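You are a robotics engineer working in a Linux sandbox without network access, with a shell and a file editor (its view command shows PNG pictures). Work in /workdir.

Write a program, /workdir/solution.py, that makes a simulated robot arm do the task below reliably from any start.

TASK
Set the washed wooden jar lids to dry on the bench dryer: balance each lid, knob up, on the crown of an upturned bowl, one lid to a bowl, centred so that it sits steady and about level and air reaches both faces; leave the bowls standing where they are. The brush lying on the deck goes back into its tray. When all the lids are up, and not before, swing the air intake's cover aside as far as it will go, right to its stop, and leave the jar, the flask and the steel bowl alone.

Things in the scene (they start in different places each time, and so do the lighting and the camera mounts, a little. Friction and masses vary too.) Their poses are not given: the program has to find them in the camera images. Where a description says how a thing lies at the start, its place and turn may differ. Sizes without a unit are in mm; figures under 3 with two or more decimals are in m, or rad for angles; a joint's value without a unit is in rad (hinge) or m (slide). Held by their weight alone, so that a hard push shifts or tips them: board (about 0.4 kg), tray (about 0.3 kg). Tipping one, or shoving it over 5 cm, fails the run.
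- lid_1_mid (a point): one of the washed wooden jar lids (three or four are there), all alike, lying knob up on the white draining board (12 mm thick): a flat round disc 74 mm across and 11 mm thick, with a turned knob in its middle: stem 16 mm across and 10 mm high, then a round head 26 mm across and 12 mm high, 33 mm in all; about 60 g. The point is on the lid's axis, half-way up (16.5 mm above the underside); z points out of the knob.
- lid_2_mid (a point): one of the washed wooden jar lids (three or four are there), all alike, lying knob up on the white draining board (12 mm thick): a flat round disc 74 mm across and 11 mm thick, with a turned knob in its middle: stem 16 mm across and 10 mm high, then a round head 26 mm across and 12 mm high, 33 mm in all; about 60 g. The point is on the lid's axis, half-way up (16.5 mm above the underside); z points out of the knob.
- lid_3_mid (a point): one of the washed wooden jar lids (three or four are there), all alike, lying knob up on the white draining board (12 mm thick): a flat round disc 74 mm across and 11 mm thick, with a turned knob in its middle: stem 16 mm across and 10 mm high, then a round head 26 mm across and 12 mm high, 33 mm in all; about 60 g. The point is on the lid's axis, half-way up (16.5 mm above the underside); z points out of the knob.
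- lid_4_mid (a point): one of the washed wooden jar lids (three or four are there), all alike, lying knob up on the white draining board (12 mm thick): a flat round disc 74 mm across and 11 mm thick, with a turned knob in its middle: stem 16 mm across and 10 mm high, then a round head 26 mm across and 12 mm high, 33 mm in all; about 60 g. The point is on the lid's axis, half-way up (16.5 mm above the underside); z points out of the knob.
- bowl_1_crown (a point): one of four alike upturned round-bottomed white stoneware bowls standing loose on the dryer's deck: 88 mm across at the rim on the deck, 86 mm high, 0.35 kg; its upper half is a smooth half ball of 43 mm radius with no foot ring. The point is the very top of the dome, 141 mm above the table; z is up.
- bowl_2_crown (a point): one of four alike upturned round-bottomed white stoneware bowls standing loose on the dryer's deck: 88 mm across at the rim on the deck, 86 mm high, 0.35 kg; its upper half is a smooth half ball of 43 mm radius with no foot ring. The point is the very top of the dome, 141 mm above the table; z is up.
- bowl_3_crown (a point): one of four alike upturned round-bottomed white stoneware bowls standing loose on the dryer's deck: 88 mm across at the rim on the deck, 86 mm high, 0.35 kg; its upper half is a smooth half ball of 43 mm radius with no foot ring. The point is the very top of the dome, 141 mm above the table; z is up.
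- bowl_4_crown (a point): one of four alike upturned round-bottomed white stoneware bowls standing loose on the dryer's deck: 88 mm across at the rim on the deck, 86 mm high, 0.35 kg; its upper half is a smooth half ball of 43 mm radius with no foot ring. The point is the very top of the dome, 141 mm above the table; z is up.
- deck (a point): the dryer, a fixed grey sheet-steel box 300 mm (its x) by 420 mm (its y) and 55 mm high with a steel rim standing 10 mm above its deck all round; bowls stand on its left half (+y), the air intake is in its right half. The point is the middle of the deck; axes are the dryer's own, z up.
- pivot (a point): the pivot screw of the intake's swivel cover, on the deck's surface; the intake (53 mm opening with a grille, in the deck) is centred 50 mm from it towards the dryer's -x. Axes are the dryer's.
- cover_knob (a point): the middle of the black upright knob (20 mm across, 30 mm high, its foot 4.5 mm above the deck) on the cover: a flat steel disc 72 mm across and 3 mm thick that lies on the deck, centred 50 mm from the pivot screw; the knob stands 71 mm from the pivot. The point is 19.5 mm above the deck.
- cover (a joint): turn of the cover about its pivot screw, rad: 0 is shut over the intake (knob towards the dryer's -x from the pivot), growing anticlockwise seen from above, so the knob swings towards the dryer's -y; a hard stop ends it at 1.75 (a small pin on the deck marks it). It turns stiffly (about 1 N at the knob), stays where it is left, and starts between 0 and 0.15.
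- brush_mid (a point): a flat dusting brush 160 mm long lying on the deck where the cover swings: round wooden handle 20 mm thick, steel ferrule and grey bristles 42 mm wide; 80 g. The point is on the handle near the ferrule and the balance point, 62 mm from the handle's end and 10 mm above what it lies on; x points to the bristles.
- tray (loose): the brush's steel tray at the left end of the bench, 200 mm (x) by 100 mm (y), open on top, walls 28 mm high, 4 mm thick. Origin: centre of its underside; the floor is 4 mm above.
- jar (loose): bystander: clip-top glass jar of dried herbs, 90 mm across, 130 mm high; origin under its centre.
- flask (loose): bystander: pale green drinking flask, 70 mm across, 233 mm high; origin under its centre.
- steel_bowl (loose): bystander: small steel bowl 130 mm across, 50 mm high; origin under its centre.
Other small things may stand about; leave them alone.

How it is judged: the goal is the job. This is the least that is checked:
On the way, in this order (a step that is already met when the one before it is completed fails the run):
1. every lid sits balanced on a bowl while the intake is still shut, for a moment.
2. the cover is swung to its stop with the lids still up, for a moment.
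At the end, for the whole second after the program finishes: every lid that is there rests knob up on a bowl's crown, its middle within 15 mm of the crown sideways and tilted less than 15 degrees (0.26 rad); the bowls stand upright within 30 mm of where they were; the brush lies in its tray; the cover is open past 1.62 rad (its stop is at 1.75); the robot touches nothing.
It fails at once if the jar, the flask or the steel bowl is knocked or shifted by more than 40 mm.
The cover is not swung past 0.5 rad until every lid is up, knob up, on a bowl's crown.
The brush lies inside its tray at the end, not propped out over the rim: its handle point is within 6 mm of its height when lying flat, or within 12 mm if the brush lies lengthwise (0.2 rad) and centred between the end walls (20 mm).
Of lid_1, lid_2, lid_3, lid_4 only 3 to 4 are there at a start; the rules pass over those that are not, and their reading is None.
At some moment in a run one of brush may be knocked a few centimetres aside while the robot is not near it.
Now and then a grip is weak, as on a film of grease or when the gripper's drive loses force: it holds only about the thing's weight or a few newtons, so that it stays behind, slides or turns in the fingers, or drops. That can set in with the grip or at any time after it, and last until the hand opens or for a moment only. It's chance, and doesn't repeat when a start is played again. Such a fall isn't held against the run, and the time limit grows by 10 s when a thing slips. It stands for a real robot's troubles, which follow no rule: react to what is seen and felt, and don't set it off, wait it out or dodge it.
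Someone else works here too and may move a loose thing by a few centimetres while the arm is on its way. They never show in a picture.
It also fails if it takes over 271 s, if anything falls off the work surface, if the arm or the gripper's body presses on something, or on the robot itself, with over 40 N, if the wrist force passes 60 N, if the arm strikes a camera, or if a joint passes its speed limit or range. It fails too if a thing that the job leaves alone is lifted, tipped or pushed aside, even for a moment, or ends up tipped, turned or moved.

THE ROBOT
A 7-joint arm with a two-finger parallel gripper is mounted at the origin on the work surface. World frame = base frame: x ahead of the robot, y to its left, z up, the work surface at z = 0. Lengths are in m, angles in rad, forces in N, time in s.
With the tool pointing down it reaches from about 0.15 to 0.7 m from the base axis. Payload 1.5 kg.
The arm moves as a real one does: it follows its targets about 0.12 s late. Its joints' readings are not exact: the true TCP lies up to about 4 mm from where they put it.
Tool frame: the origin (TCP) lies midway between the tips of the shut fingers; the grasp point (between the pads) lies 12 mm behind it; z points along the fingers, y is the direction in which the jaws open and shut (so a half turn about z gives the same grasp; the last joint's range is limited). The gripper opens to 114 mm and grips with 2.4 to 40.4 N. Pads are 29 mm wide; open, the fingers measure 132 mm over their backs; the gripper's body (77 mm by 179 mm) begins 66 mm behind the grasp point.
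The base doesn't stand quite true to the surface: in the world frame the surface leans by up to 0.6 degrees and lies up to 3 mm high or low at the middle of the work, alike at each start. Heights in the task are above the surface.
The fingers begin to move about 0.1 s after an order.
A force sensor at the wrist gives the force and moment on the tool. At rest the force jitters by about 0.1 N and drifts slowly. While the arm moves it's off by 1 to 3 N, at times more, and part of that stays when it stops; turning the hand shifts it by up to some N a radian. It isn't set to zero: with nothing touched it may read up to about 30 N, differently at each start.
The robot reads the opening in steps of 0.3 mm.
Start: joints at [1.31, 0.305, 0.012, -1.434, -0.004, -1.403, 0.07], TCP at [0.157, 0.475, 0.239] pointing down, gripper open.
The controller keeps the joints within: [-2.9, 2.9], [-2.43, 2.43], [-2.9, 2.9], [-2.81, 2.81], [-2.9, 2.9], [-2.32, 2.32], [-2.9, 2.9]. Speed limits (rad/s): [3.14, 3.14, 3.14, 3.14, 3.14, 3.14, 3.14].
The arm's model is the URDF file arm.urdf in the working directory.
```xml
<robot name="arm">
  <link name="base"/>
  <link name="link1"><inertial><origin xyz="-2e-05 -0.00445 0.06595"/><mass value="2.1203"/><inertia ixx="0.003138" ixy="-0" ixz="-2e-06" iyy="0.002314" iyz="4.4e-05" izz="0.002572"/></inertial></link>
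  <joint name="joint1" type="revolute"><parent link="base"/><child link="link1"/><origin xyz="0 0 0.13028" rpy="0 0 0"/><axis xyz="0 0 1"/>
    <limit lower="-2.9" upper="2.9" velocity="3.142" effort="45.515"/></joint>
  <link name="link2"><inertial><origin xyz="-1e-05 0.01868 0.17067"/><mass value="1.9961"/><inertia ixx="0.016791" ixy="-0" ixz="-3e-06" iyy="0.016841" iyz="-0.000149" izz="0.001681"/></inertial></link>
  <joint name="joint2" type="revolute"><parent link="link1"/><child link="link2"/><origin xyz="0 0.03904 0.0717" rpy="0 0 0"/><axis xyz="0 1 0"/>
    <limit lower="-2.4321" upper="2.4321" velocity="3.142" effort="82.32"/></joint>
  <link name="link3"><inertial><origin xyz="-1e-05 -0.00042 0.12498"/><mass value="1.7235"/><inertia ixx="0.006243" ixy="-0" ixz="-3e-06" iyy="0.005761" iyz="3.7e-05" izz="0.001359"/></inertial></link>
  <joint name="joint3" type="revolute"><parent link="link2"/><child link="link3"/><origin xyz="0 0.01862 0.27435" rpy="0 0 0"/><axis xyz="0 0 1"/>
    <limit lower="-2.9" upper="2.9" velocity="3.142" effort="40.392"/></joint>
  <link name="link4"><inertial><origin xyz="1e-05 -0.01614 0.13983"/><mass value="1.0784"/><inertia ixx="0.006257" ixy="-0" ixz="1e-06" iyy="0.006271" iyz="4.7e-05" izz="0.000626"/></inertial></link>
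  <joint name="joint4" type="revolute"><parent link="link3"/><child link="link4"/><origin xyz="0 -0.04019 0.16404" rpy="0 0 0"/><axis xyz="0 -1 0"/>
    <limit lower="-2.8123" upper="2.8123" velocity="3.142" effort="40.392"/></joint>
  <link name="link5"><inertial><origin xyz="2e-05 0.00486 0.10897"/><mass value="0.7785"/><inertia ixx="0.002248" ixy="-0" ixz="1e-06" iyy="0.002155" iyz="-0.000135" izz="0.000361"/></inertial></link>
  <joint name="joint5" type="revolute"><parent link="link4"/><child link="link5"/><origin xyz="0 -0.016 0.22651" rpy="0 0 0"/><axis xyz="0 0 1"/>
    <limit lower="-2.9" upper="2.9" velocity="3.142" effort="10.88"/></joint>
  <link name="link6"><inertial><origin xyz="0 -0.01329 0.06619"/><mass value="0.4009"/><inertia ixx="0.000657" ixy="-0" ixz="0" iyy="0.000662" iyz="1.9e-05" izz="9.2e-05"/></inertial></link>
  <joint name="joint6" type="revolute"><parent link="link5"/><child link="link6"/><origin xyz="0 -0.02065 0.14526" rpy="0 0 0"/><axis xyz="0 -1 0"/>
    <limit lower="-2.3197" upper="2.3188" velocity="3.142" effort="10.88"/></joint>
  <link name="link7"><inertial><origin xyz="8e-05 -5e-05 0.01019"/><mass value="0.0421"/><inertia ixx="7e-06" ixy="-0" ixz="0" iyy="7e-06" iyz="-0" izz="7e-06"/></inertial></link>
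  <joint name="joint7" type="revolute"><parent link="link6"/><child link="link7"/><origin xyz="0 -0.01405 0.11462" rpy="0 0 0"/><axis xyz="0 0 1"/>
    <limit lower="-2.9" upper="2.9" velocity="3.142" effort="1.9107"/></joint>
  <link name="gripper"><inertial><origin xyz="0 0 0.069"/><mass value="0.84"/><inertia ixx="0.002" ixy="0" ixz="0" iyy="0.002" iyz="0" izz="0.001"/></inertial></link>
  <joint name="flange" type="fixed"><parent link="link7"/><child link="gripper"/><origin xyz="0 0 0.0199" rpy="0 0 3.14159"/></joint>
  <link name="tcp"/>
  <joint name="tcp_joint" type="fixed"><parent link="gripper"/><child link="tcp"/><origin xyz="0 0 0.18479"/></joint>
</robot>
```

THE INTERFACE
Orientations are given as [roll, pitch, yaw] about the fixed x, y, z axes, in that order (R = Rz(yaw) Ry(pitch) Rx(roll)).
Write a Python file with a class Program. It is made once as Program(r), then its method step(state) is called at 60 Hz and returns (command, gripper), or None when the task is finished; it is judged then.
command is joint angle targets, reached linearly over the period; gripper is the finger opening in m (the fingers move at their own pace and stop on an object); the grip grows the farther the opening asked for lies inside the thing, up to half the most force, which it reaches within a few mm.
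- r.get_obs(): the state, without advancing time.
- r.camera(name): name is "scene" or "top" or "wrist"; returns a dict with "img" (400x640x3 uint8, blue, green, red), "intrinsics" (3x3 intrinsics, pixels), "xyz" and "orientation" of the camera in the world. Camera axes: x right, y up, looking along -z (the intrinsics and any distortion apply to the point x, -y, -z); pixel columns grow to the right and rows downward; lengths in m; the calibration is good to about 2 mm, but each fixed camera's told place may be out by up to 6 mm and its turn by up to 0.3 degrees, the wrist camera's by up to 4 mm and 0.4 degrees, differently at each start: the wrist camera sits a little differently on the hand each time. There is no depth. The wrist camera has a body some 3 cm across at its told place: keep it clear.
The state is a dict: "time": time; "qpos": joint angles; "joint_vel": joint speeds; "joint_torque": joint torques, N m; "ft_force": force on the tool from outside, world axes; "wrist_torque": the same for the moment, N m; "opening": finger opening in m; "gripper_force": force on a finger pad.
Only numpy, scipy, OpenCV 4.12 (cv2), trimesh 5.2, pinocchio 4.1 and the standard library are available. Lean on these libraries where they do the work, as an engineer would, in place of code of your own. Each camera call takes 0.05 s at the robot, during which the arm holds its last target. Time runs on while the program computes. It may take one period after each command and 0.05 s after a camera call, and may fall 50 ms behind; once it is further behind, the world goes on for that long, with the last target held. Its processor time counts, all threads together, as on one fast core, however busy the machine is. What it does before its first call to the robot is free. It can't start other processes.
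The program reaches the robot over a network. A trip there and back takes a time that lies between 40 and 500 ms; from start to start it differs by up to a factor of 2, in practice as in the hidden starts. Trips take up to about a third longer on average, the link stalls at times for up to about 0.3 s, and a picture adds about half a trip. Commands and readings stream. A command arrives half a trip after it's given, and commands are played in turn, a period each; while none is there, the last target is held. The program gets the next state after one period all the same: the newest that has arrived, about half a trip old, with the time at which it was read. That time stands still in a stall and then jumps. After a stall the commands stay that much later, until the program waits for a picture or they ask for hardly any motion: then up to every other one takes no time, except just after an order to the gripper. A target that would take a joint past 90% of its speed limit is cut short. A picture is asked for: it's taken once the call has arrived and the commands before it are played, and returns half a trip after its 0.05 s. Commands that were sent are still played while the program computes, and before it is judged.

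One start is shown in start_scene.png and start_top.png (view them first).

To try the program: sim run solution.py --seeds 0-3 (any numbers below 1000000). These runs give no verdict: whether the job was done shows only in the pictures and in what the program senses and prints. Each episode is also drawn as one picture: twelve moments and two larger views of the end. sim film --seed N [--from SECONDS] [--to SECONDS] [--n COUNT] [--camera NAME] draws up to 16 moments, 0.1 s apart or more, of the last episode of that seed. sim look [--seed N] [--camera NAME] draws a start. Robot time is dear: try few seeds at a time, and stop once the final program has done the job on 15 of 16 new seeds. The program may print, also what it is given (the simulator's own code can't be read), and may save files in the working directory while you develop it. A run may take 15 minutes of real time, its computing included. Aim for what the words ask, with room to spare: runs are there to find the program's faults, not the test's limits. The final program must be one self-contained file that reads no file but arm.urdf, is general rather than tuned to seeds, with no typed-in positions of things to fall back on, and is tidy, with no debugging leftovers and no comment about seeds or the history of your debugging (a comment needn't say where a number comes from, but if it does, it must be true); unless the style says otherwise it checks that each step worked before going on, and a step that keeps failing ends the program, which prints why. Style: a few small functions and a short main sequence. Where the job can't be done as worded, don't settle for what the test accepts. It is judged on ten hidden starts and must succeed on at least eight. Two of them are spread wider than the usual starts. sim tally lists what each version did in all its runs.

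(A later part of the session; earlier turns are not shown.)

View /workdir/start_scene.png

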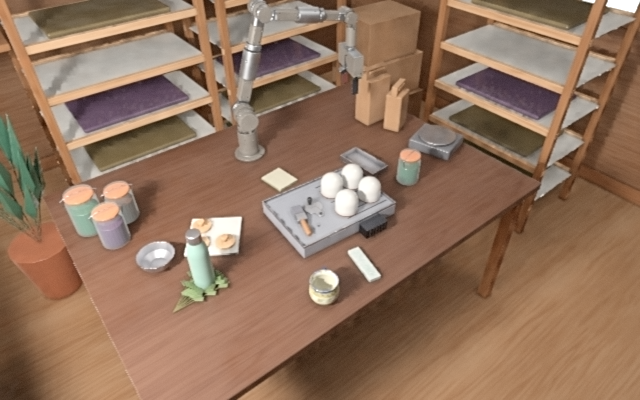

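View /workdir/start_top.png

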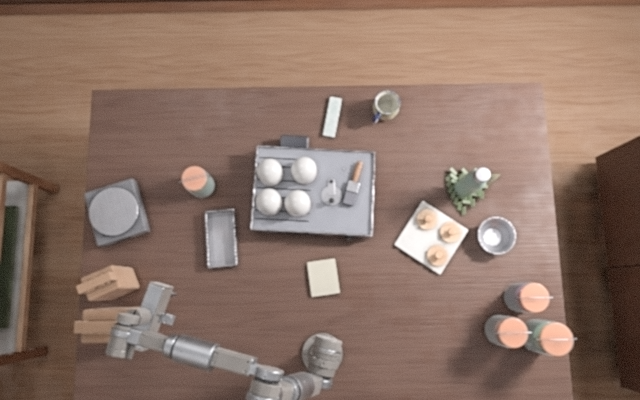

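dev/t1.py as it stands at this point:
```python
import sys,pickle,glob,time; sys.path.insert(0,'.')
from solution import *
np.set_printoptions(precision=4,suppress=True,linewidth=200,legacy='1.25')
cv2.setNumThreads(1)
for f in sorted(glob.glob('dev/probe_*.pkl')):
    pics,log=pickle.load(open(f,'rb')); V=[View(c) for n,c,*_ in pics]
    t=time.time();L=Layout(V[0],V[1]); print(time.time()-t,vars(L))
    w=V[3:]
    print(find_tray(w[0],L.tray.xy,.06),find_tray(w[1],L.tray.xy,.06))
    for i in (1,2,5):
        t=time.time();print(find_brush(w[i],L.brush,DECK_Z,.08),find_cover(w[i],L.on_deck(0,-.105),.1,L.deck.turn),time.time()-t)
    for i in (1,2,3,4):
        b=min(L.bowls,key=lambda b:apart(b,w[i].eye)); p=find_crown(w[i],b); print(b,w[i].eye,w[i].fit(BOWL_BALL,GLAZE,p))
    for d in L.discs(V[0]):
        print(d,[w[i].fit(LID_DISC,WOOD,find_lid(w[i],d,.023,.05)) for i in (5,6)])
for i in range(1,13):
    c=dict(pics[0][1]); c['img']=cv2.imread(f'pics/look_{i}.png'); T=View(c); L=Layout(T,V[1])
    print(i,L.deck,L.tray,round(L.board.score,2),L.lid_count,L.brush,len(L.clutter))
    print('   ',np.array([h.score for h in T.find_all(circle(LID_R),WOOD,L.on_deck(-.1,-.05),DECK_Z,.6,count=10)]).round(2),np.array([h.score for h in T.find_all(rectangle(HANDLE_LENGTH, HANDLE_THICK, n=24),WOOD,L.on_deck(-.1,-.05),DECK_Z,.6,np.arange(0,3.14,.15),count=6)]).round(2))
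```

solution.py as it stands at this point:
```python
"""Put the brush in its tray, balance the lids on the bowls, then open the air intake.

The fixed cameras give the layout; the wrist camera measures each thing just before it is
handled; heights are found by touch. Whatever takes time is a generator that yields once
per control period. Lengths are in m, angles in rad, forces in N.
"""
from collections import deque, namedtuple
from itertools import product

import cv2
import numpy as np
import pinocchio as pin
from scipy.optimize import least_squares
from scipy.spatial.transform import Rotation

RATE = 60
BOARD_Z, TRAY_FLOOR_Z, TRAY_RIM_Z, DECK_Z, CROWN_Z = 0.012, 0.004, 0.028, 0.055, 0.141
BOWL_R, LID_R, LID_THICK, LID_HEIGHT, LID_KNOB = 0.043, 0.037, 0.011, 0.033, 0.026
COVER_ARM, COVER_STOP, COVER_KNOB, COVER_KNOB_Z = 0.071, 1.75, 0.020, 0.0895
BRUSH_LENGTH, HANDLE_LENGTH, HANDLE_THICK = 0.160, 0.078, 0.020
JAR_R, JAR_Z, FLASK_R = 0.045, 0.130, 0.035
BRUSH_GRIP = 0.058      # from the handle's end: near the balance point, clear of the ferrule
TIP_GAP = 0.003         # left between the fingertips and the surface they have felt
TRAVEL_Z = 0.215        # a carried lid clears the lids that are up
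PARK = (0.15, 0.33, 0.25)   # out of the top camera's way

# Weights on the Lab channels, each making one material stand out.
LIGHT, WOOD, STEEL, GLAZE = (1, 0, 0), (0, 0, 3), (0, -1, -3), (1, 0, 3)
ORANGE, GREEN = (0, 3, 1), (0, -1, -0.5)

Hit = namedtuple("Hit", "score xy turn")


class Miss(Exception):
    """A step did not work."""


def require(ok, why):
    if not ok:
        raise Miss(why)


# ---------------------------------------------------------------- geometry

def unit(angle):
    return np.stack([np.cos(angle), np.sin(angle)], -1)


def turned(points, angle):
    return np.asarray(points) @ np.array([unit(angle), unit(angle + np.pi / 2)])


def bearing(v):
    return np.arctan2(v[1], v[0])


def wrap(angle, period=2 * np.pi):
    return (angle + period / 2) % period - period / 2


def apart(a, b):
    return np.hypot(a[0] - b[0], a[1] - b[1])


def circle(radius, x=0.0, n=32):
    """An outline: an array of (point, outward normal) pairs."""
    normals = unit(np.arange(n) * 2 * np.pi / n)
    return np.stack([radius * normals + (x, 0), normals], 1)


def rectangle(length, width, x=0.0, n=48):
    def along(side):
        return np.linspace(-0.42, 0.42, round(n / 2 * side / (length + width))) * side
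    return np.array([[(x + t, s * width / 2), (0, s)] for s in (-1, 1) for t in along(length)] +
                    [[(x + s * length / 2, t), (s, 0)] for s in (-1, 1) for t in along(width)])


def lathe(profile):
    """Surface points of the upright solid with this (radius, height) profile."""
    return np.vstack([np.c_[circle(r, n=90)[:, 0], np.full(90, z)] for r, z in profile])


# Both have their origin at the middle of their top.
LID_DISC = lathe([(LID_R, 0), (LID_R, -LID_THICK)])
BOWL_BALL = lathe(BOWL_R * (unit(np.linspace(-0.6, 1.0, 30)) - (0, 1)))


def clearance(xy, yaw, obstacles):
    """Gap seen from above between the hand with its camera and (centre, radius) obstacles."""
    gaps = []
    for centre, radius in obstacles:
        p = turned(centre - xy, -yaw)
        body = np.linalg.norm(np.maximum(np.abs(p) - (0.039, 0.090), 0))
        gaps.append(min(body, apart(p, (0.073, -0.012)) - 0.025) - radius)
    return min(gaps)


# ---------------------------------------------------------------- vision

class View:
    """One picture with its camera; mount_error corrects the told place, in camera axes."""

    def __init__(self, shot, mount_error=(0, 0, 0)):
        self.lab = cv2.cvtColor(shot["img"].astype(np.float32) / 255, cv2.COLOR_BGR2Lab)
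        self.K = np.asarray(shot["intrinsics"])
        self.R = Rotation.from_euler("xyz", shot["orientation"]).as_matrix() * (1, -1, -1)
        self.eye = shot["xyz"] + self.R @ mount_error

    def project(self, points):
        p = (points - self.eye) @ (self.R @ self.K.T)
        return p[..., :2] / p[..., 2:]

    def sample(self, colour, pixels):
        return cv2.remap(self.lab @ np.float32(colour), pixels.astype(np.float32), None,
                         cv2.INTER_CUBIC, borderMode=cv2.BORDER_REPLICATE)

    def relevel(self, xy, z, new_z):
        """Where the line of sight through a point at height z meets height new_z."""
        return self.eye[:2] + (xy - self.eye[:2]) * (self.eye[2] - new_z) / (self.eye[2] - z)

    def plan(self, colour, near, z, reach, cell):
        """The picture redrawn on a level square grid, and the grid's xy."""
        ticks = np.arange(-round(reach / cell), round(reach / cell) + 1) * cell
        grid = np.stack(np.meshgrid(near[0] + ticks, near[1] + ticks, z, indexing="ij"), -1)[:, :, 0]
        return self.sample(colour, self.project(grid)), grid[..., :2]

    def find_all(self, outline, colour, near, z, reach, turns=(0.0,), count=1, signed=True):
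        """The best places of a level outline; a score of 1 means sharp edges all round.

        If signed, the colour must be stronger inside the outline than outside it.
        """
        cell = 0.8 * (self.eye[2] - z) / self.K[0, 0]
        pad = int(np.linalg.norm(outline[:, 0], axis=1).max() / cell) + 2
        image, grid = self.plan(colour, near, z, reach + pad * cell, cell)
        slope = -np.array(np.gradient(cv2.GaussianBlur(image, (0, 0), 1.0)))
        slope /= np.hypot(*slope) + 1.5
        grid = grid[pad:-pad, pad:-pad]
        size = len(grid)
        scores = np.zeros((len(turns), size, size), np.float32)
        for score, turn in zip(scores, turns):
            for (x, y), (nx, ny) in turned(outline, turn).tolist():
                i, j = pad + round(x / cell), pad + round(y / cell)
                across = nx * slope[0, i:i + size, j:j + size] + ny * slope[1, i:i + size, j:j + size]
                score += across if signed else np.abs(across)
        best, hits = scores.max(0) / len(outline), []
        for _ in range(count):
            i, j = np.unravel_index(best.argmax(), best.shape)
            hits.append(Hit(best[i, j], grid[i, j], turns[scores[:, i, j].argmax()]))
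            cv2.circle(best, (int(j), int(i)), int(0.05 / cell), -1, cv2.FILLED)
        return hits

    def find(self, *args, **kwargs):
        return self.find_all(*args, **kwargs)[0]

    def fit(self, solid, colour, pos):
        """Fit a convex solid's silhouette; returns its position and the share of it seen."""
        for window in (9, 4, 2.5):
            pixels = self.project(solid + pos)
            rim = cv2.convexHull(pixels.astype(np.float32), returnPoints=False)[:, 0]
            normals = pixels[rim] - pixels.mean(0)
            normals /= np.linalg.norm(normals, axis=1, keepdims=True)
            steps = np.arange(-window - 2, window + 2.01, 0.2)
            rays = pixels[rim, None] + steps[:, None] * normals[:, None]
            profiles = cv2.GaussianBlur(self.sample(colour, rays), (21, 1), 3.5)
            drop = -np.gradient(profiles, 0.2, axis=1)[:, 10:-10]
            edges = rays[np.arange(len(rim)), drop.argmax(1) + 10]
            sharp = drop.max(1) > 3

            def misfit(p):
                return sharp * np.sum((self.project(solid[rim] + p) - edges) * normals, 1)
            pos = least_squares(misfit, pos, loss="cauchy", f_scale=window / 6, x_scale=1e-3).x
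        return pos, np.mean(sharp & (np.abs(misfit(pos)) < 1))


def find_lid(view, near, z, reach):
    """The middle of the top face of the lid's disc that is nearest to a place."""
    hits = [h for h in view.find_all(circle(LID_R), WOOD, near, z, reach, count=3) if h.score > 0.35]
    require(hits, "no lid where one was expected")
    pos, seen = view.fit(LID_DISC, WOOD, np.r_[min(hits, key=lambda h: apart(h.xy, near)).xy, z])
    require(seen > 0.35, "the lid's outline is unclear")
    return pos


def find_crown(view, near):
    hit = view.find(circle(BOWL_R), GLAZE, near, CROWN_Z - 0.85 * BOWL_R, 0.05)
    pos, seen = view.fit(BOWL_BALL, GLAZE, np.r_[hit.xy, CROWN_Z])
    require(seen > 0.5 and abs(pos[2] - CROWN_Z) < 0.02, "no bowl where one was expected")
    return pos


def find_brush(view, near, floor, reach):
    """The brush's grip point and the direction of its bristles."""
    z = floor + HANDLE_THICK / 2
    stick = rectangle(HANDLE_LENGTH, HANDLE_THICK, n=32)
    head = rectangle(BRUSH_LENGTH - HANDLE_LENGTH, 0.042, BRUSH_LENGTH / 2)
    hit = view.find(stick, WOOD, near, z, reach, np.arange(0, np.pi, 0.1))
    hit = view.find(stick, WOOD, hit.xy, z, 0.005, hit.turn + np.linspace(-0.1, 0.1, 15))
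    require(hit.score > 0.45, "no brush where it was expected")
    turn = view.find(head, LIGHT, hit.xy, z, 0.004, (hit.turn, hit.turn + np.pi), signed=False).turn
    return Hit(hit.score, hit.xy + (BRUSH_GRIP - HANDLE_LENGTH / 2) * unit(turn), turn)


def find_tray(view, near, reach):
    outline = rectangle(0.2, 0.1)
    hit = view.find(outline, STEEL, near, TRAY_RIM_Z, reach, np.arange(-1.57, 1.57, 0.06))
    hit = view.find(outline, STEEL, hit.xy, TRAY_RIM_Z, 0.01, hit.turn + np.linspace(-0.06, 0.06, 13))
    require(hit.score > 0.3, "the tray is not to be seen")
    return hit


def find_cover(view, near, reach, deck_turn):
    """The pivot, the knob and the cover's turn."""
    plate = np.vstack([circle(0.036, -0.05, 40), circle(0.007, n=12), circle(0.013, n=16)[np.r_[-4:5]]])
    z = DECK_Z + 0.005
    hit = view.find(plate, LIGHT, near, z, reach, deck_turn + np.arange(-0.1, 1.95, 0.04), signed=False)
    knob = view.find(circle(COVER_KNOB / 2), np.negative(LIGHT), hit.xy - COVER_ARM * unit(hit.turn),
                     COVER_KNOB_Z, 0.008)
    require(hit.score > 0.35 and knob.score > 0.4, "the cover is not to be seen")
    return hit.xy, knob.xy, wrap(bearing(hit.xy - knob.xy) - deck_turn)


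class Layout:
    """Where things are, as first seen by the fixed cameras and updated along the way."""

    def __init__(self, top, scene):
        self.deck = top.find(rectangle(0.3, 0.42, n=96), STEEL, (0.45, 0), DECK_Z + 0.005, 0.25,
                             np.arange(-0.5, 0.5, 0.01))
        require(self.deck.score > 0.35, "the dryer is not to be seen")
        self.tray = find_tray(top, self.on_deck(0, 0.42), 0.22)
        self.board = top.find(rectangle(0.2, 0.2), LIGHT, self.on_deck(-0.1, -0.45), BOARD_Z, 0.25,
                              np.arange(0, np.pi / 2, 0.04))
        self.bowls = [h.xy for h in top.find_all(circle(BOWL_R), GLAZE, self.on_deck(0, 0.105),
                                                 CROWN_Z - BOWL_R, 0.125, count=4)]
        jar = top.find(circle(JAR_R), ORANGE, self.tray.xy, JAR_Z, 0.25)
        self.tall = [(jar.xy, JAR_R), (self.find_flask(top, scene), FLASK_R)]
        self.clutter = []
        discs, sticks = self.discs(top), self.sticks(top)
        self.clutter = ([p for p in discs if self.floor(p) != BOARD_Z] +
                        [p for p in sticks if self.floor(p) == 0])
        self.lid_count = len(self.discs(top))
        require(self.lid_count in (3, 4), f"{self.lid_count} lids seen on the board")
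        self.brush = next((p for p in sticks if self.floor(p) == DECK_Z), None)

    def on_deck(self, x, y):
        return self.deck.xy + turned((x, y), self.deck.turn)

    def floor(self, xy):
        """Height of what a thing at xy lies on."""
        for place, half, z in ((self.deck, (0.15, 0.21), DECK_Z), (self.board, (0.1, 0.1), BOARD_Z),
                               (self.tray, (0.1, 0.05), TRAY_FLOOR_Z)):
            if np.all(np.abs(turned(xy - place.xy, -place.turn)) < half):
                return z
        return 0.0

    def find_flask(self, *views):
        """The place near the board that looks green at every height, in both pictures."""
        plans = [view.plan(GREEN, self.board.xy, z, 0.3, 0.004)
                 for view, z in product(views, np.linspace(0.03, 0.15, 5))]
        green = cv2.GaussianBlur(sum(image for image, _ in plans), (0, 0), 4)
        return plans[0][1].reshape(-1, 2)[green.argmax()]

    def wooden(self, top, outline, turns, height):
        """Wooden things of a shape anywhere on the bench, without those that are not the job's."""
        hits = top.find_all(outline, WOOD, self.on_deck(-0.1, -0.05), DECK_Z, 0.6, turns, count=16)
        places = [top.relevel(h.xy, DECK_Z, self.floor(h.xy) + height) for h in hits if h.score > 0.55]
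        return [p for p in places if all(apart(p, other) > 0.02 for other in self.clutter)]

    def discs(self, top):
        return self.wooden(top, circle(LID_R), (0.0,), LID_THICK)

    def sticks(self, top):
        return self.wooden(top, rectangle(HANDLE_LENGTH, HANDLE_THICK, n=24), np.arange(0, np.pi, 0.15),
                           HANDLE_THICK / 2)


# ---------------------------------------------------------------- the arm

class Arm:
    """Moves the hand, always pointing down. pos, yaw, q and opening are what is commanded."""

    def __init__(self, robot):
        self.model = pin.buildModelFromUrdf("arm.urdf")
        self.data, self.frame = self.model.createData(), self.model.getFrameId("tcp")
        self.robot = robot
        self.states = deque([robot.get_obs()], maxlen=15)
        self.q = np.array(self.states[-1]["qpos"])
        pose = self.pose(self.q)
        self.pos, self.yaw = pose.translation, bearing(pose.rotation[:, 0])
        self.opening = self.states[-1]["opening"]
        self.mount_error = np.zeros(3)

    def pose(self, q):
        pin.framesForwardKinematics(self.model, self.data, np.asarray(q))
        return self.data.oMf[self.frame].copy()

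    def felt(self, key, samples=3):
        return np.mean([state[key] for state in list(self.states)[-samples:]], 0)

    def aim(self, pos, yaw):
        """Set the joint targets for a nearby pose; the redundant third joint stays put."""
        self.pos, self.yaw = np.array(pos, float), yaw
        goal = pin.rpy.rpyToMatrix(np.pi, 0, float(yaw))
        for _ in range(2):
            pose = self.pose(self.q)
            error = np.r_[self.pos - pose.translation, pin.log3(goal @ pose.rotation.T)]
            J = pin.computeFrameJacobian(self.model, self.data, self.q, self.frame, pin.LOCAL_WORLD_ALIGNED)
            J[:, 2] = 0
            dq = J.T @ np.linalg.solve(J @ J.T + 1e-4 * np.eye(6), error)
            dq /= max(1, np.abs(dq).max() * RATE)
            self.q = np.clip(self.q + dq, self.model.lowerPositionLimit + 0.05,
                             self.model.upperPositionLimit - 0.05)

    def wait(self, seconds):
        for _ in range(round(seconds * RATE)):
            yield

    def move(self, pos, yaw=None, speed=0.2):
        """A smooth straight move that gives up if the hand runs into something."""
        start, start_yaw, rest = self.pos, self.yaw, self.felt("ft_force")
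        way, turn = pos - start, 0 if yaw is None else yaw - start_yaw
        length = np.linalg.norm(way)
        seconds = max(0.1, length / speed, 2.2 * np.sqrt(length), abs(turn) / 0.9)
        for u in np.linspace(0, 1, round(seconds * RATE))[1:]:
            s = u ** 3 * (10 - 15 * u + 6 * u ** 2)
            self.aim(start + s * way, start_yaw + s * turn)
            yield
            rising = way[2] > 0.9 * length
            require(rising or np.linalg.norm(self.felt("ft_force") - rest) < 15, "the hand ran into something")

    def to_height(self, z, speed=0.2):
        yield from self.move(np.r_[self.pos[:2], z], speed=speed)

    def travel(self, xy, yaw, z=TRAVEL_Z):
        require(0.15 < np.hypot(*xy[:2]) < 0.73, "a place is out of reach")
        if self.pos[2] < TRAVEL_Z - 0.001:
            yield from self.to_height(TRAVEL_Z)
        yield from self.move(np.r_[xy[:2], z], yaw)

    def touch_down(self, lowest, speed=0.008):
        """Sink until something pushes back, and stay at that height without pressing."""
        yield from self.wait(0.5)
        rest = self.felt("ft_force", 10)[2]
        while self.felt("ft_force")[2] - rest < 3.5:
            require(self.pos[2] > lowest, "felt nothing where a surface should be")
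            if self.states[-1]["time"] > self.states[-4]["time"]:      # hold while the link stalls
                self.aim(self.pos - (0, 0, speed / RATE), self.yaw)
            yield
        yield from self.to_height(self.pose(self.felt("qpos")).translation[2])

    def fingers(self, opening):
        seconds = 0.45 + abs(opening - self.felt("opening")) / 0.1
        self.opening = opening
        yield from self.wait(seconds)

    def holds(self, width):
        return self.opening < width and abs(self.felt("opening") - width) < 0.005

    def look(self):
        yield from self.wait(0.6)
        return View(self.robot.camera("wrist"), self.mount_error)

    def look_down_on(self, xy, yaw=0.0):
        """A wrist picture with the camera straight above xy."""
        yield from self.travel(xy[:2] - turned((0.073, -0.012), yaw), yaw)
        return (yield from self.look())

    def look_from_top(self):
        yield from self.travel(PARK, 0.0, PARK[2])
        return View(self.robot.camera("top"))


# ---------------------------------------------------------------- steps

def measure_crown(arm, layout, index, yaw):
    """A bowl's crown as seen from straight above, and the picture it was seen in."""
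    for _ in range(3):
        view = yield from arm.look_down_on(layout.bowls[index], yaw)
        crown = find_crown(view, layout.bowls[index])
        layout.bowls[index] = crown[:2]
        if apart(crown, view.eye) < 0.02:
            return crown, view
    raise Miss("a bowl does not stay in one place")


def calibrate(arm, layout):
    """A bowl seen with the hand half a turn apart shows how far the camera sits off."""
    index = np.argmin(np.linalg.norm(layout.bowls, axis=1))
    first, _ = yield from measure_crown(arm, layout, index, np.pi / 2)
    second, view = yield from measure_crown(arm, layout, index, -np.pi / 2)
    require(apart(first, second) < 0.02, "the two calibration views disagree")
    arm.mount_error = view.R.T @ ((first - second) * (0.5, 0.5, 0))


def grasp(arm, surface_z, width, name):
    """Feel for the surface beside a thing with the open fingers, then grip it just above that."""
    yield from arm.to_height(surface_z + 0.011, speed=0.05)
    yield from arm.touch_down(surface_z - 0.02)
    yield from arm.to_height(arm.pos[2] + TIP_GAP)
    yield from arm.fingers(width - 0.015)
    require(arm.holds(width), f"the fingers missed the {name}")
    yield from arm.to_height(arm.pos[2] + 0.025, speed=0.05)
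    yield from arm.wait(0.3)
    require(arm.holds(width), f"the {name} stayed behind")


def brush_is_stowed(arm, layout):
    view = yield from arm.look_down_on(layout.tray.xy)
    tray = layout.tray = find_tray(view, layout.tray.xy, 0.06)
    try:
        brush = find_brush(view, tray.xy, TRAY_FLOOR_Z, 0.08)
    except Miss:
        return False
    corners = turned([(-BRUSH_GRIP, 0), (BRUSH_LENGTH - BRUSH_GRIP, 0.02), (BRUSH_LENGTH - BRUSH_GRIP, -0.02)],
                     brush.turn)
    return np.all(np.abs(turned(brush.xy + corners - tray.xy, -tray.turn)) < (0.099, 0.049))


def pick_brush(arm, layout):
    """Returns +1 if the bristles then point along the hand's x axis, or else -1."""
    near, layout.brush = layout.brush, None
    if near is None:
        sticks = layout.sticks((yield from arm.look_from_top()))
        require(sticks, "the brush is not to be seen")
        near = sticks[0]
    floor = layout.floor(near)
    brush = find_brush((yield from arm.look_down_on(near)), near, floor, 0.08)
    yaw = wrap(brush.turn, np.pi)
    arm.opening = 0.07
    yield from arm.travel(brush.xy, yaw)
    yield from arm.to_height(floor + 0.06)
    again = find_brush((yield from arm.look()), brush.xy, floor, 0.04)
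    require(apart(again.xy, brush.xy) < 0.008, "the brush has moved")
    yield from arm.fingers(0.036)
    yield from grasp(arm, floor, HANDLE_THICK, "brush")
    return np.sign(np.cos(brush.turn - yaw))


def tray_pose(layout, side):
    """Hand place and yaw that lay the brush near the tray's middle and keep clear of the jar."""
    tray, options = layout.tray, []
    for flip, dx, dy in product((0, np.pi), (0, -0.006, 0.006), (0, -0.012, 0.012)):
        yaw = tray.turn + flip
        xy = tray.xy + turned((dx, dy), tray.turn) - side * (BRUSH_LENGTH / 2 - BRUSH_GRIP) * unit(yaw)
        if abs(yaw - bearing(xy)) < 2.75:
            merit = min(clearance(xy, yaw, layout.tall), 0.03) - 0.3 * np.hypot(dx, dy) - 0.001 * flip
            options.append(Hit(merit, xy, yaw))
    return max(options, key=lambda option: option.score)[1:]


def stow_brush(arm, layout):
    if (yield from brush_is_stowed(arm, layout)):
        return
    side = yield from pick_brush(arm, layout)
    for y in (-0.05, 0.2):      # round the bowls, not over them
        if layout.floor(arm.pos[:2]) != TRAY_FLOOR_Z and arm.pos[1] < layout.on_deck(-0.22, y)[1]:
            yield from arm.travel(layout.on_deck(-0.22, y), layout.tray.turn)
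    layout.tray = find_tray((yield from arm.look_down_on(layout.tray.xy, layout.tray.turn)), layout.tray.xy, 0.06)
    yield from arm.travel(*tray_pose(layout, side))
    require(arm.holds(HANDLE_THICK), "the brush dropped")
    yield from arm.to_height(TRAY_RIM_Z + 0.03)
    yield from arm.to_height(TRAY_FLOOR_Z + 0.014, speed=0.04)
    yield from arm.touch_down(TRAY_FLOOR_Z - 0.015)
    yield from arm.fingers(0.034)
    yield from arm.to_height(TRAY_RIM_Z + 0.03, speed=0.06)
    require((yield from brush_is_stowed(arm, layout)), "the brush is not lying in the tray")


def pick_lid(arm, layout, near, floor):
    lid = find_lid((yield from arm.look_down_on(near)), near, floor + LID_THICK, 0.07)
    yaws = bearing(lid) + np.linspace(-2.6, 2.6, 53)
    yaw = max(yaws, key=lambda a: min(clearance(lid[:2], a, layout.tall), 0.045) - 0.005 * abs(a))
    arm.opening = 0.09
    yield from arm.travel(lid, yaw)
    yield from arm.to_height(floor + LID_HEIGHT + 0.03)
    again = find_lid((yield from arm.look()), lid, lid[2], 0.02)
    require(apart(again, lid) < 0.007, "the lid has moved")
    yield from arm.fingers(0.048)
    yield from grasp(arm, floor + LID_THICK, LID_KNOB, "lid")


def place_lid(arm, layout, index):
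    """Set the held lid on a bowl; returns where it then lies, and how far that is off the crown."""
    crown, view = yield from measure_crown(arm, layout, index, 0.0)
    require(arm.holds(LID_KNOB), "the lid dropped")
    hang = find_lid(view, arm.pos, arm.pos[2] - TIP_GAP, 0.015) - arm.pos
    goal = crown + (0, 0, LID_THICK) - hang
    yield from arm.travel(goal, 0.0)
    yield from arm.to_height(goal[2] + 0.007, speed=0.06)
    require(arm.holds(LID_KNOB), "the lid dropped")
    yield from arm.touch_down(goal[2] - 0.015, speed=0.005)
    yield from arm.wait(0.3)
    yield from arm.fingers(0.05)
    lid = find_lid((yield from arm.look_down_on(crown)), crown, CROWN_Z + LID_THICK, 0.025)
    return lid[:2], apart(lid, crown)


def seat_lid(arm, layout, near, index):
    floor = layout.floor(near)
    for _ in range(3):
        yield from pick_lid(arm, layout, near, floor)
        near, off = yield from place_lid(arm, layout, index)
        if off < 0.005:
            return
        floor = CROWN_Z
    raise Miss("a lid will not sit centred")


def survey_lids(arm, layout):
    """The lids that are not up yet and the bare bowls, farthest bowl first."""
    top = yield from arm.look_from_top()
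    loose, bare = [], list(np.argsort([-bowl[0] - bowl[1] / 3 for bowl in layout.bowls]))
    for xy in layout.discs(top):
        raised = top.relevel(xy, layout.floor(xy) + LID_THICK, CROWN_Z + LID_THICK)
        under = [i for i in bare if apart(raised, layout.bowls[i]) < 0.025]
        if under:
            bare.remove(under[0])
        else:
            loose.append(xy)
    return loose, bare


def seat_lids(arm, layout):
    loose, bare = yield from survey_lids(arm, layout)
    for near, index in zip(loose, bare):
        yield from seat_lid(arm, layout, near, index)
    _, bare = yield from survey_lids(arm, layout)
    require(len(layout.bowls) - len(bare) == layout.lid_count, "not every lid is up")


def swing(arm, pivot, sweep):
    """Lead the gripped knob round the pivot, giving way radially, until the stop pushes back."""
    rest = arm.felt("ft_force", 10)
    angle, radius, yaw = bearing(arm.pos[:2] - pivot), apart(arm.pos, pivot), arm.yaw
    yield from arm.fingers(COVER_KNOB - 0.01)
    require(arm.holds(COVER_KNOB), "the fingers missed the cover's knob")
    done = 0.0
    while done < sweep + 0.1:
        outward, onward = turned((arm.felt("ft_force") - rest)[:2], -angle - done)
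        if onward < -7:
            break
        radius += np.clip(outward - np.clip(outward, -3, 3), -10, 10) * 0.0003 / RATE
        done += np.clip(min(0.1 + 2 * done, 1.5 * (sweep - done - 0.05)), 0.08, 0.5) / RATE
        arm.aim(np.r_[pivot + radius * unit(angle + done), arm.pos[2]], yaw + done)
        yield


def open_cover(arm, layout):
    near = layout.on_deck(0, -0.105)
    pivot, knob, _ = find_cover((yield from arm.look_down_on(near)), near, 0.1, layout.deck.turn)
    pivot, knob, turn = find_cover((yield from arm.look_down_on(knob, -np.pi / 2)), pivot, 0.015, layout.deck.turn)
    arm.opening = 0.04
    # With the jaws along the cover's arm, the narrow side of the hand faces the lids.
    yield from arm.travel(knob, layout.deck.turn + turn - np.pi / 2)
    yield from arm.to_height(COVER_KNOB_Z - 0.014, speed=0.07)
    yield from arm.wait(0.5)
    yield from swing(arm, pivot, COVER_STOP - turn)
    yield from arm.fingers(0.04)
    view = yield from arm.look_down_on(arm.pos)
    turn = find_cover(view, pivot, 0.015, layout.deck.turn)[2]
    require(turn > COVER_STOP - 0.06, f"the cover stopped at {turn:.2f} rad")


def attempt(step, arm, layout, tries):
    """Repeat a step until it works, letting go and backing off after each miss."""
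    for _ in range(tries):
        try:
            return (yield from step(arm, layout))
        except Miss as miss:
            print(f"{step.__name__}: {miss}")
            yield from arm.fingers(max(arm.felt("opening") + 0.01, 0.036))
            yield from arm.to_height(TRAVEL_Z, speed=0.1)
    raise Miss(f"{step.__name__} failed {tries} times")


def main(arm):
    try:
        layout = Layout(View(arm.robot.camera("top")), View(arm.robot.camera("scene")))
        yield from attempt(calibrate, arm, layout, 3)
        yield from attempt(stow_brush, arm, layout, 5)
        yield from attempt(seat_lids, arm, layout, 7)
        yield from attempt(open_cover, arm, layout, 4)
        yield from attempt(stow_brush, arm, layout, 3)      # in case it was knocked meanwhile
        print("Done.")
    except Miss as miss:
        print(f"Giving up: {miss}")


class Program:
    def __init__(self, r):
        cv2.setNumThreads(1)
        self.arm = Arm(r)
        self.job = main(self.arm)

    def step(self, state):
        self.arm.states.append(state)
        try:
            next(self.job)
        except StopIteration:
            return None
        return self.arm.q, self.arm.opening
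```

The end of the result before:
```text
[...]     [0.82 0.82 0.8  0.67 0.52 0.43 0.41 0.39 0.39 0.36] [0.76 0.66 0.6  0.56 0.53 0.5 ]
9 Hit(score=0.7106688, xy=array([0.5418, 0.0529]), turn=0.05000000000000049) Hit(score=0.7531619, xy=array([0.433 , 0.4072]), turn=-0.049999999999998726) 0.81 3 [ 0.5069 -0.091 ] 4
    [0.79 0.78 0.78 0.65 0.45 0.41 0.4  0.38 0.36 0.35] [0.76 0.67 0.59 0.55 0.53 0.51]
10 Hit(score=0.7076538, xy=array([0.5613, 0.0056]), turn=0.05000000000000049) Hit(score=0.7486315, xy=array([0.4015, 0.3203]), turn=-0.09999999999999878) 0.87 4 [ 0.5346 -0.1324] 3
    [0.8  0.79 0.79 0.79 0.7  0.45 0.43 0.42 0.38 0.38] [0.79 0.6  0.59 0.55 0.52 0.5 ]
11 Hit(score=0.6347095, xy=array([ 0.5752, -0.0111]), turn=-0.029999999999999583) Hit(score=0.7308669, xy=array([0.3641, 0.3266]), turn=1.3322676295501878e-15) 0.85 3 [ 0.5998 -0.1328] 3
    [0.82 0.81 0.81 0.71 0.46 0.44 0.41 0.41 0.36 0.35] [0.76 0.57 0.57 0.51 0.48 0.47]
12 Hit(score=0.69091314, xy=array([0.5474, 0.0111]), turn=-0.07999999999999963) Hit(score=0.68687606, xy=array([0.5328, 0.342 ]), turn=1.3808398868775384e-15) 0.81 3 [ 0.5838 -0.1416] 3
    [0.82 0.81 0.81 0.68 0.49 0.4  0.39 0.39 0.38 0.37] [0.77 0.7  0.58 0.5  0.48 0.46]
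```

```bash
cd /workdir; python3 - <<'E'
s=open('solution.py').read()
old=s[s.index("        for score, turn in zip(scores, turns):"):s.index("        for _ in range(count):")]
new='''        sides = np.round(bearing(outline[:, 1].T) / (np.pi / 2) + 0.01).astype(int) % 4
        for score, turn in zip(scores, turns):
            sums = np.zeros((4, size, size), np.float32)
            for side, ((x, y), (nx, ny)) in zip(sides, turned(outline, turn).tolist()):
                i, j = pad + round(x / cell), pad + round(y / cell)
                across = nx * slope[0, i:i + size, j:j + size] + ny * slope[1, i:i + size, j:j + size]
                sums[side] += across if signed else np.abs(across)
            weakest = (sums / np.float32(np.bincount(sides))[:, None, None]).min(0)
            score[:] = 0.65 * sums.sum(0) / len(outline) + 0.35 * weakest
        best, hits = scores.max(0), []
'''
s=s.replace(old,new).replace("self.on_deck(0, 0.42), 0.22","self.on_deck(-0.05, 0.42), 0.27")
open('solution.py','w').write(s)
E
python3 dev/t1.py | cut -c1-230; cat solution.py dev/tail.py > dev/d.py; sim run dev/d.py --seeds 0; cat dev/r*.txt
```

```text
0.48915648460388184 {'deck': Hit(score=0.6066375, xy=array([0.5491, 0.0661]), turn=0.11000000000000054), 'tray': Hit(score=0.72131294, xy=array([0.4617, 0.4753]), turn=1.3322676295501878e-15), 'board': Hit(score=0.8300383, xy=arra
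Hit(score=0.3989627, xy=array([0.4606, 0.4698]), turn=0.020000000000001322) Hit(score=0.7366239, xy=array([0.4595, 0.4685]), turn=0.020000000000001322)
Hit(score=0.7880638, xy=array([ 0.5157, -0.0792]), turn=-0.028571428571428567) (array([0.5917, 0.0041]), array([ 0.5213, -0.0032]), -0.006650700597897963) 0.1327037811279297
Hit(score=0.7655144, xy=array([ 0.5151, -0.0789]), turn=0.0) (array([0.5916, 0.0036]), array([ 0.5212, -0.0034]), -0.011696085957323632) 0.1875624656677246
Hit(score=0.76163024, xy=array([ 0.514 , -0.0793]), turn=-0.028571428571428567) (array([0.5901, 0.0032]), array([ 0.5206, -0.0077]), 0.04513447522293301) 0.16786408424377441
[0.4891 0.1193] [0.4931 0.1089 0.4249] (array([0.4887, 0.1133, 0.1378]), 1.0)
[0.4891 0.1193] [0.5333 0.1088 0.3553] (array([0.4888, 0.1133, 0.139 ]), 0.9411764705882353)
[0.4783 0.2136] [0.4915 0.1732 0.3846] (array([0.4781, 0.2025, 0.1391]), 1.0)
[0.4891 0.1193] [0.4683 0.0667 0.3849] (array([0.4932, 0.1139, 0.1392]), 0.8846153846153846)
[ 0.4232 -0.2643] [(array([ 0.421 , -0.2777,  0.009 ]), 0.9782608695652174), (array([ 0.4228, -0.2688,  0.0132]), 1.0)]
[ 0.5103 -0.2362] [(array([ 0.514 , -0.2485,  0.0109]), 0.9782608695652174), (array([ 0.515 , -0.2397,  0.0102]), 1.0)]
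[ 0.5328 -0.329 ] [(array([ 0.5369, -0.3491,  0.0061]), 0.9565217391304348), (array([ 0.5369, -0.3369,  0.0129]), 0.717391304347826)]
[ 0.4429 -0.3515] [(array([ 0.4433, -0.3724,  0.0056]), 0.9782608695652174), (array([ 0.4445, -0.3597,  0.0146]), 1.0)]
0.4749453067779541 {'deck': Hit(score=0.65084696, xy=array([0.5613, 0.0167]), turn=-0.08999999999999964), 'tray': Hit(score=0.6832731, xy=array([0.4614, 0.3149]), turn=-0.09999999999999878), 'board': Hit(score=0.85213304, xy=array
Hit(score=0.43552023, xy=array([0.4571, 0.3138]), turn=-0.09999999999999873) Hit(score=0.76295304, xy=array([0.4558, 0.3149]), turn=-0.09999999999999873)
Hit(score=0.79105425, xy=array([ 0.5136, -0.1214]), turn=0.2285714285714286) (array([ 0.588 , -0.0465]), array([ 0.5163, -0.0377]), -0.031574980214730264) 0.12759876251220703
Hit(score=0.75258094, xy=array([ 0.5138, -0.1227]), turn=0.2142857142857143) (array([ 0.5878, -0.0477]), array([ 0.518 , -0.0384]), -0.04244925302445646) 0.18341588973999023
Hit(score=0.77681303, xy=array([ 0.5132, -0.1213]), turn=0.24285714285714288) (array([ 0.5859, -0.0474]), array([ 0.5159, -0.0424]), 0.01916509174032832) 0.15966200828552246
[0.5162 0.0723] [0.4931 0.1089 0.4249] (array([0.5131, 0.0719, 0.1398]), 0.92)
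[0.5162 0.0723] [0.5332 0.1091 0.3553] (array([0.5132, 0.0716, 0.1402]), 0.8137254901960784)
[0.5271 0.173 ] [0.4915 0.1731 0.3846] (array([0.5268, 0.1729, 0.1403]), 0.92)
[0.5162 0.0723] [0.4683 0.0668 0.3849] (array([0.5144, 0.0763, 0.1401]), 0.92)
[ 0.5099 -0.2825] [(array([ 0.5102, -0.2893,  0.0103]), 0.967391304347826), (array([ 0.5101, -0.28  ,  0.014 ]), 1.0)]
[ 0.4162 -0.3109] [(array([ 0.4124, -0.3225,  0.005 ]), 0.9456521739130435), (array([ 0.4145, -0.3104,  0.0178]), 1.0)]
[ 0.5383 -0.3677] [(array([ 0.5397, -0.3749,  0.0098]), 0.9782608695652174), (array([ 0.5384, -0.365 ,  0.0194]), 0.6847826086956522)]
1 Hit(score=0.6461169, xy=array([0.5613, 0.0167]), turn=-0.08999999999999964) Hit(score=0.6821945, xy=array([0.4614, 0.3149]), turn=-0.09999999999999878) 0.85 3 [ 0.4974 -0.1267] 2
    [0.78 0.78 0.77 0.6  0.44 0.37 0.36 0.35 0.33 0.32] [0.71 0.57 0.51 0.49 0.49 0.45]
2 Hit(score=0.59489024, xy=array([0.5474, 0.0751]), turn=0.12000000000000055) Hit(score=0.6982058, xy=array([0.4588, 0.4889]), turn=1.3322676295501878e-15) 0.86 4 [ 0.4915 -0.0671] 2
    [0.83 0.82 0.82 0.82 0.61 0.4  0.36 0.34 0.33 0.32] [0.72 0.56 0.54 0.44 0.43 0.42]
3 Hit(score=0.59152144, xy=array([ 0.5474, -0.0083]), turn=-0.05999999999999961) Hit(score=0.6518505, xy=array([0.5538, 0.329 ]), turn=-0.03999999999999873) 0.89 3 [ 0.4765 -0.1492] 1
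    [0.83 0.83 0.82 0.6  0.43 0.32 0.31 0.3  0.3  0.29] [0.72 0.54 0.53 0.42 0.41 0.39]
4 Hit(score=0.60785604, xy=array([0.5501, 0.0167]), turn=0.020000000000000462) Hit(score=0.6880304, xy=array([0.5427, 0.3309]), turn=1.3322676295501878e-15) 0.75 4 [ 0.5219 -0.1379] 2
    [0.81 0.81 0.8  0.8  0.68 0.45 0.41 0.34 0.33 0.31] [0.7  0.56 0.53 0.52 0.52 0.39]
5 Hit(score=0.6693833, xy=array([0.5585, 0.0417]), turn=-0.05999999999999961) Hit(score=0.73573303, xy=array([0.3327, 0.4045]), turn=1.3808398868775384e-15) 0.79 4 [ 0.5292 -0.0911] 1
    [0.81 0.81 0.81 0.8  0.65 0.44 0.33 0.32 0.32 0.29] [0.71 0.54 0.53 0.44 0.38 0.38]
6 Hit(score=0.6659461, xy=array([0.5752, 0.0584]), turn=-0.009999999999999565) Hit(score=0.7687422, xy=array([0.419 , 0.3911]), turn=-0.03999999999999873) 0.78 3 [0.4621 0.0092] 2
    [0.81 0.81 0.8  0.66 0.39 0.35 0.34 0.32 0.31 0.3 ] [0.74 0.56 0.54 0.47 0.36 0.34]
7 Hit(score=0.58087176, xy=array([0.539 , 0.0306]), turn=-0.009999999999999565) Hit(score=0.6417441, xy=array([0.5329, 0.4737]), turn=0.04000000000000138) 0.81 4 [ 0.6037 -0.121 ] 2
    [0.8  0.8  0.79 0.78 0.62 0.4  0.36 0.32 0.31 0.29] [0.71 0.6  0.5  0.48 0.43 0.41]
8 Hit(score=0.6631077, xy=array([0.5529, 0.0334]), turn=-0.05999999999999961) Hit(score=0.72202826, xy=array([0.4093, 0.4358]), turn=-0.049999999999998726) 0.86 3 [ 0.4737 -0.1132] 2
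    [0.82 0.82 0.8  0.64 0.51 0.37 0.35 0.29 0.29 0.29] [0.7  0.58 0.52 0.46 0.4  0.39]
9 Hit(score=0.66291624, xy=array([0.5446, 0.0529]), turn=0.04000000000000048) Hit(score=0.7422898, xy=array([0.4325, 0.4054]), turn=-0.049999999999998726) 0.78 3 [ 0.5063 -0.09  ] 1
    [0.79 0.78 0.77 0.63 0.37 0.35 0.34 0.34 0.27 0.27] [0.73 0.55 0.53 0.46 0.39 0.37]
10 Hit(score=0.6478016, xy=array([0.5613, 0.0056]), turn=0.0600000000000005) Hit(score=0.7398863, xy=array([0.4041, 0.3199]), turn=-0.09999999999999878) 0.87 4 [ 0.5351 -0.1334] 2
    [0.8  0.78 0.78 0.78 0.68 0.37 0.34 0.33 0.33 0.32] [0.72 0.59 0.46 0.39 0.39 0.38]
11 Hit(score=0.60909194, xy=array([ 0.5752, -0.0111]), turn=-0.019999999999999574) Hit(score=0.7280859, xy=array([0.3665, 0.3277]), turn=1.3322676295501878e-15) 0.82 3 [ 0.6003 -0.1338] 2
    [0.82 0.81 0.8  0.69 0.43 0.37 0.37 0.35 0.31 0.26] [0.71 0.55 0.42 0.41 0.38 0.38]
12 Hit(score=0.65318316, xy=array([0.5474, 0.0139]), turn=-0.05999999999999961) Hit(score=0.67504084, xy=array([0.534 , 0.3427]), turn=1.3808398868775384e-15) 0.76 3 [ 0.5819 -0.1409] 2
    [0.81 0.81 0.81 0.66 0.4  0.31 0.31 0.3  0.29 0.29] [0.72 0.58 0.54 0.41 0.4  0.37]
seed 0: ran (138.48 s, 0.72 s of it while the program computed)
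  peaks (forces smoothed over 0.04 s; joint_speed as a share of its limit): {'wrist_N': 27.56, 'joint_speed': 0.61}; upsets: ['brush knocked at 40.4 s']
  printed:
    35.5 stow_brush: the brush is not lying in the tray
    38.7 stow_brush: the brush is not to be seen
      placed ([633.3 164.1] 0.0013)
      placed ([633.2  48.8] 0.0018)
      placed ([526.  175.6] 0.0005)
    136.9 Done.
    dev/r71183
seed 0 drawn, picture: /workdir/pics/film_3_0.png
1 run
0.0 find_tray V0 (0.6753 [462.8 315. ] -0.1000)
0.0 discs V0 ([ 509.5 -284.3] [ 415.8 -309.8] [ 537.9 -369.5] [634.4 414.1])
0.0 sticks V0 ([ 499.8 -128.5] [634.6 394.3])
0.0 discs V0 ([ 509.5 -284.3] [ 415.8 -309.8] [ 537.9 -369.5])
0.0 > calibrate [154.5 474.  234.3]
4.4 fit V2 ([517.1  70.7 139.1] 0.8587)
4.4 find_crown V2 [517.1  70.7 139.1]
8.7 fit V3 ([514.6  76.2 140.1] 0.8261)
8.7 find_crown V3 [514.6  76.2 140.1]
8.7 < calibrate None [529.1 143.7 215. ] -1.5708
8.7 [-1.3 -2.7 -0.7] ((deck (0.6468 [561.3  16.7] -0.1000)) (tray (0.6753 [462.8 315. ] -0.1000)) (board (0.8210 [ 479.7 -344. ] 0.3200)) (bowls ([514.6  76.2] [525.5 172.9] [631.7 159.3] [628.9  44.9])) (tall (([604.5 389.9] 0.0450) ([ 539.7 -540. ] 0.0350))) (clutter ([634.4 414.1] [634.6 394.3])) (lid_count 3) (brush [ 499.8 -128.5]))
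11.2 find_tray V4 (0.7911 [459.9 315. ] -0.1000)
14.2 find_brush V5 (0.7920 [ 515.6 -120.9] 0.2143)
16.4 find_brush V6 (0.7077 [ 514.6 -121.4] 0.2286)
18.4 > touch_down [ 515.6 -120.9   66. ]
21.0 < touch_down None [ 515.6 -120.9   52.8] 0.2143
26.9 find_tray V7 (0.3582 [432.9 344.9] -0.0900)
26.9 tray_pose ([411.  346.9] -0.0900)
29.5 > touch_down [411.  346.9  18. ]
32.3 < touch_down None [411.  346.9  14.1] -0.0900
35.5 find_tray V8 (0.6663 [457.8 322. ] -0.1000)
35.5 find_brush V8 (0.6549 [417.2 348.8] 6.0559)
35.5 PRINT stow_brush: the brush is not lying in the tray
37.3 find_tray V9 (0.6653 [457.8 322. ] -0.1000)
37.3 find_brush V9 (0.6394 [412.4 353.3] 6.1844)
38.7 sticks V10 ()
38.7 PRINT stow_brush: the brush is not to be seen
41.6 find_tray V11 (0.7916 [457.8 323. ] -0.1100)
41.6 find_brush V11 (0.7787 [439.5 297.1] 0.0571)
41.6 > survey_lids [384.8 334.  215. ]
43.0 discs V12 ([ 509.5 -284.3] [ 415.8 -312.7] [ 537.9 -369.5])
43.0 < survey_lids (([ 509.5 -284.3] [ 415.8 -312.7] [ 537.9 -369.5]) (2 3 1 0)) [150. 330. 250.] 0.0000
47.1 fit V13 ([ 511.9 -281.1   17.9] 1.0000)
47.1 find_lid V13 [ 511.9 -281.1   17.9]
49.2 fit V14 ([ 511.3 -282.1   17.1] 0.9783)
49.2 find_lid V14 [ 511.3 -282.1   17.1]
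51.1 > touch_down [ 511.9 -281.1   34. ]
53.8 < touch_down None [ 511.9 -281.1   20.2] -0.0021
55.5 > place_lid [ 511.9 -281.1   48.2]
59.2 fit V15 ([631.9 164.1 141.4] 0.7826)
59.2 find_crown V15 [631.9 164.1 141.4]
59.2 fit V15 ([559.  170.5 214.2] 0.6087)
59.2 find_lid V15 [559.  170.5 214.2]
60.9 > touch_down [631.6 164.9 160.2]
63.8 < touch_down None [631.6 164.9 151. ] 0.0000
66.5 fit V16 ([633.3 164.1 149.1] 0.8778)
66.5 find_lid V16 [633.3 164.1 149.1]
66.5 < place_lid ([633.3 164.1] 0.0013) [558.9 176.1 215. ] 0.0000
69.9 fit V17 ([ 417.8 -309.9   18.5] 1.0000)
69.9 find_lid V17 [ 417.8 -309.9   18.5]
72.1 fit V18 ([ 417.2 -310.8   16.5] 0.9891)
72.1 find_lid V18 [ 417.2 -310.8   16.5]
74.0 > touch_down [ 417.8 -309.9   34. ]
76.8 < touch_down None [ 417.8 -309.9   19.8] -0.0381
78.5 > place_lid [ 417.8 -309.9   47.8]
81.9 fit V19 ([631.4  48.4 139.6] 0.9333)
81.9 find_crown V19 [631.4  48.4 139.6]
81.9 fit V19 ([555.5  56.  211.8] 0.6304)
81.9 find_lid V19 [555.5  56.  211.8]
83.6 > touch_down [631.8  49.4 160.8]
86.7 < touch_down None [631.8  49.4 150.6] 0.0000
89.4 fit V20 ([633.2  48.8 148.4] 0.9889)
89.4 find_lid V20 [633.2  48.8 148.4]
89.4 < place_lid ([633.2  48.8] 0.0018) [558.4  60.4 215. ] 0.0000
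92.1 fit V21 ([ 540.6 -364.7   20.1] 0.9889)
92.1 find_lid V21 [ 540.6 -364.7   20.1]
94.7 fit V22 ([ 540.3 -365.6   17.6] 1.0000)
94.7 find_lid V22 [ 540.3 -365.6   17.6]
96.5 > touch_down [ 540.6 -364.7   34. ]
99.3 < touch_down None [ 540.6 -364.7   20. ] 0.0065
101.0 > place_lid [ 540.6 -364.7   48. ]
105.2 fit V23 ([525.5 175.4 141.3] 0.8913)
105.2 find_crown V23 [525.5 175.4 141.3]
105.2 fit V23 ([453.2 183.7 215. ] 0.4891)
105.2 find_lid V23 [453.2 183.7 215. ]
106.9 > touch_down [524.8 176.5 159.3]
109.7 < touch_down None [524.8 176.5 150.5] 0.0000
112.4 fit V24 ([526.  175.6 149.9] 0.7778)
112.4 find_lid V24 [526.  175.6 149.9]
112.4 < place_lid ([526.  175.6] 0.0005) [452.5 187.4 215. ] 0.0000
112.4 > survey_lids [452.5 187.4 215. ]
114.3 discs V25 ([654.8  49. ] [654.8 171. ] [543.9 184.9])
114.3 < survey_lids (() (0)) [150. 330. 250.] 0.0000
117.7 find_cover V26 ([588.9 -45.2] [520.4 -41.5] 0.0466)
120.3 find_cover V27 ([589.8 -44.2] [518.8 -40.6] 0.0484)
123.6 > swing [518.8 -40.6  75.5]
131.2 < swing None [ 602.5 -114.1   75.5] 0.1803
133.8 find_cover V28 ([589.8 -46.1] [ 595.5 -118.5] 1.7497)
136.9 find_tray V29 (0.7967 [458.8 323. ] -0.1100)
136.9 find_brush V29 (0.7791 [439.5 296.6] 0.0286)
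136.9 PRINT Done.
```

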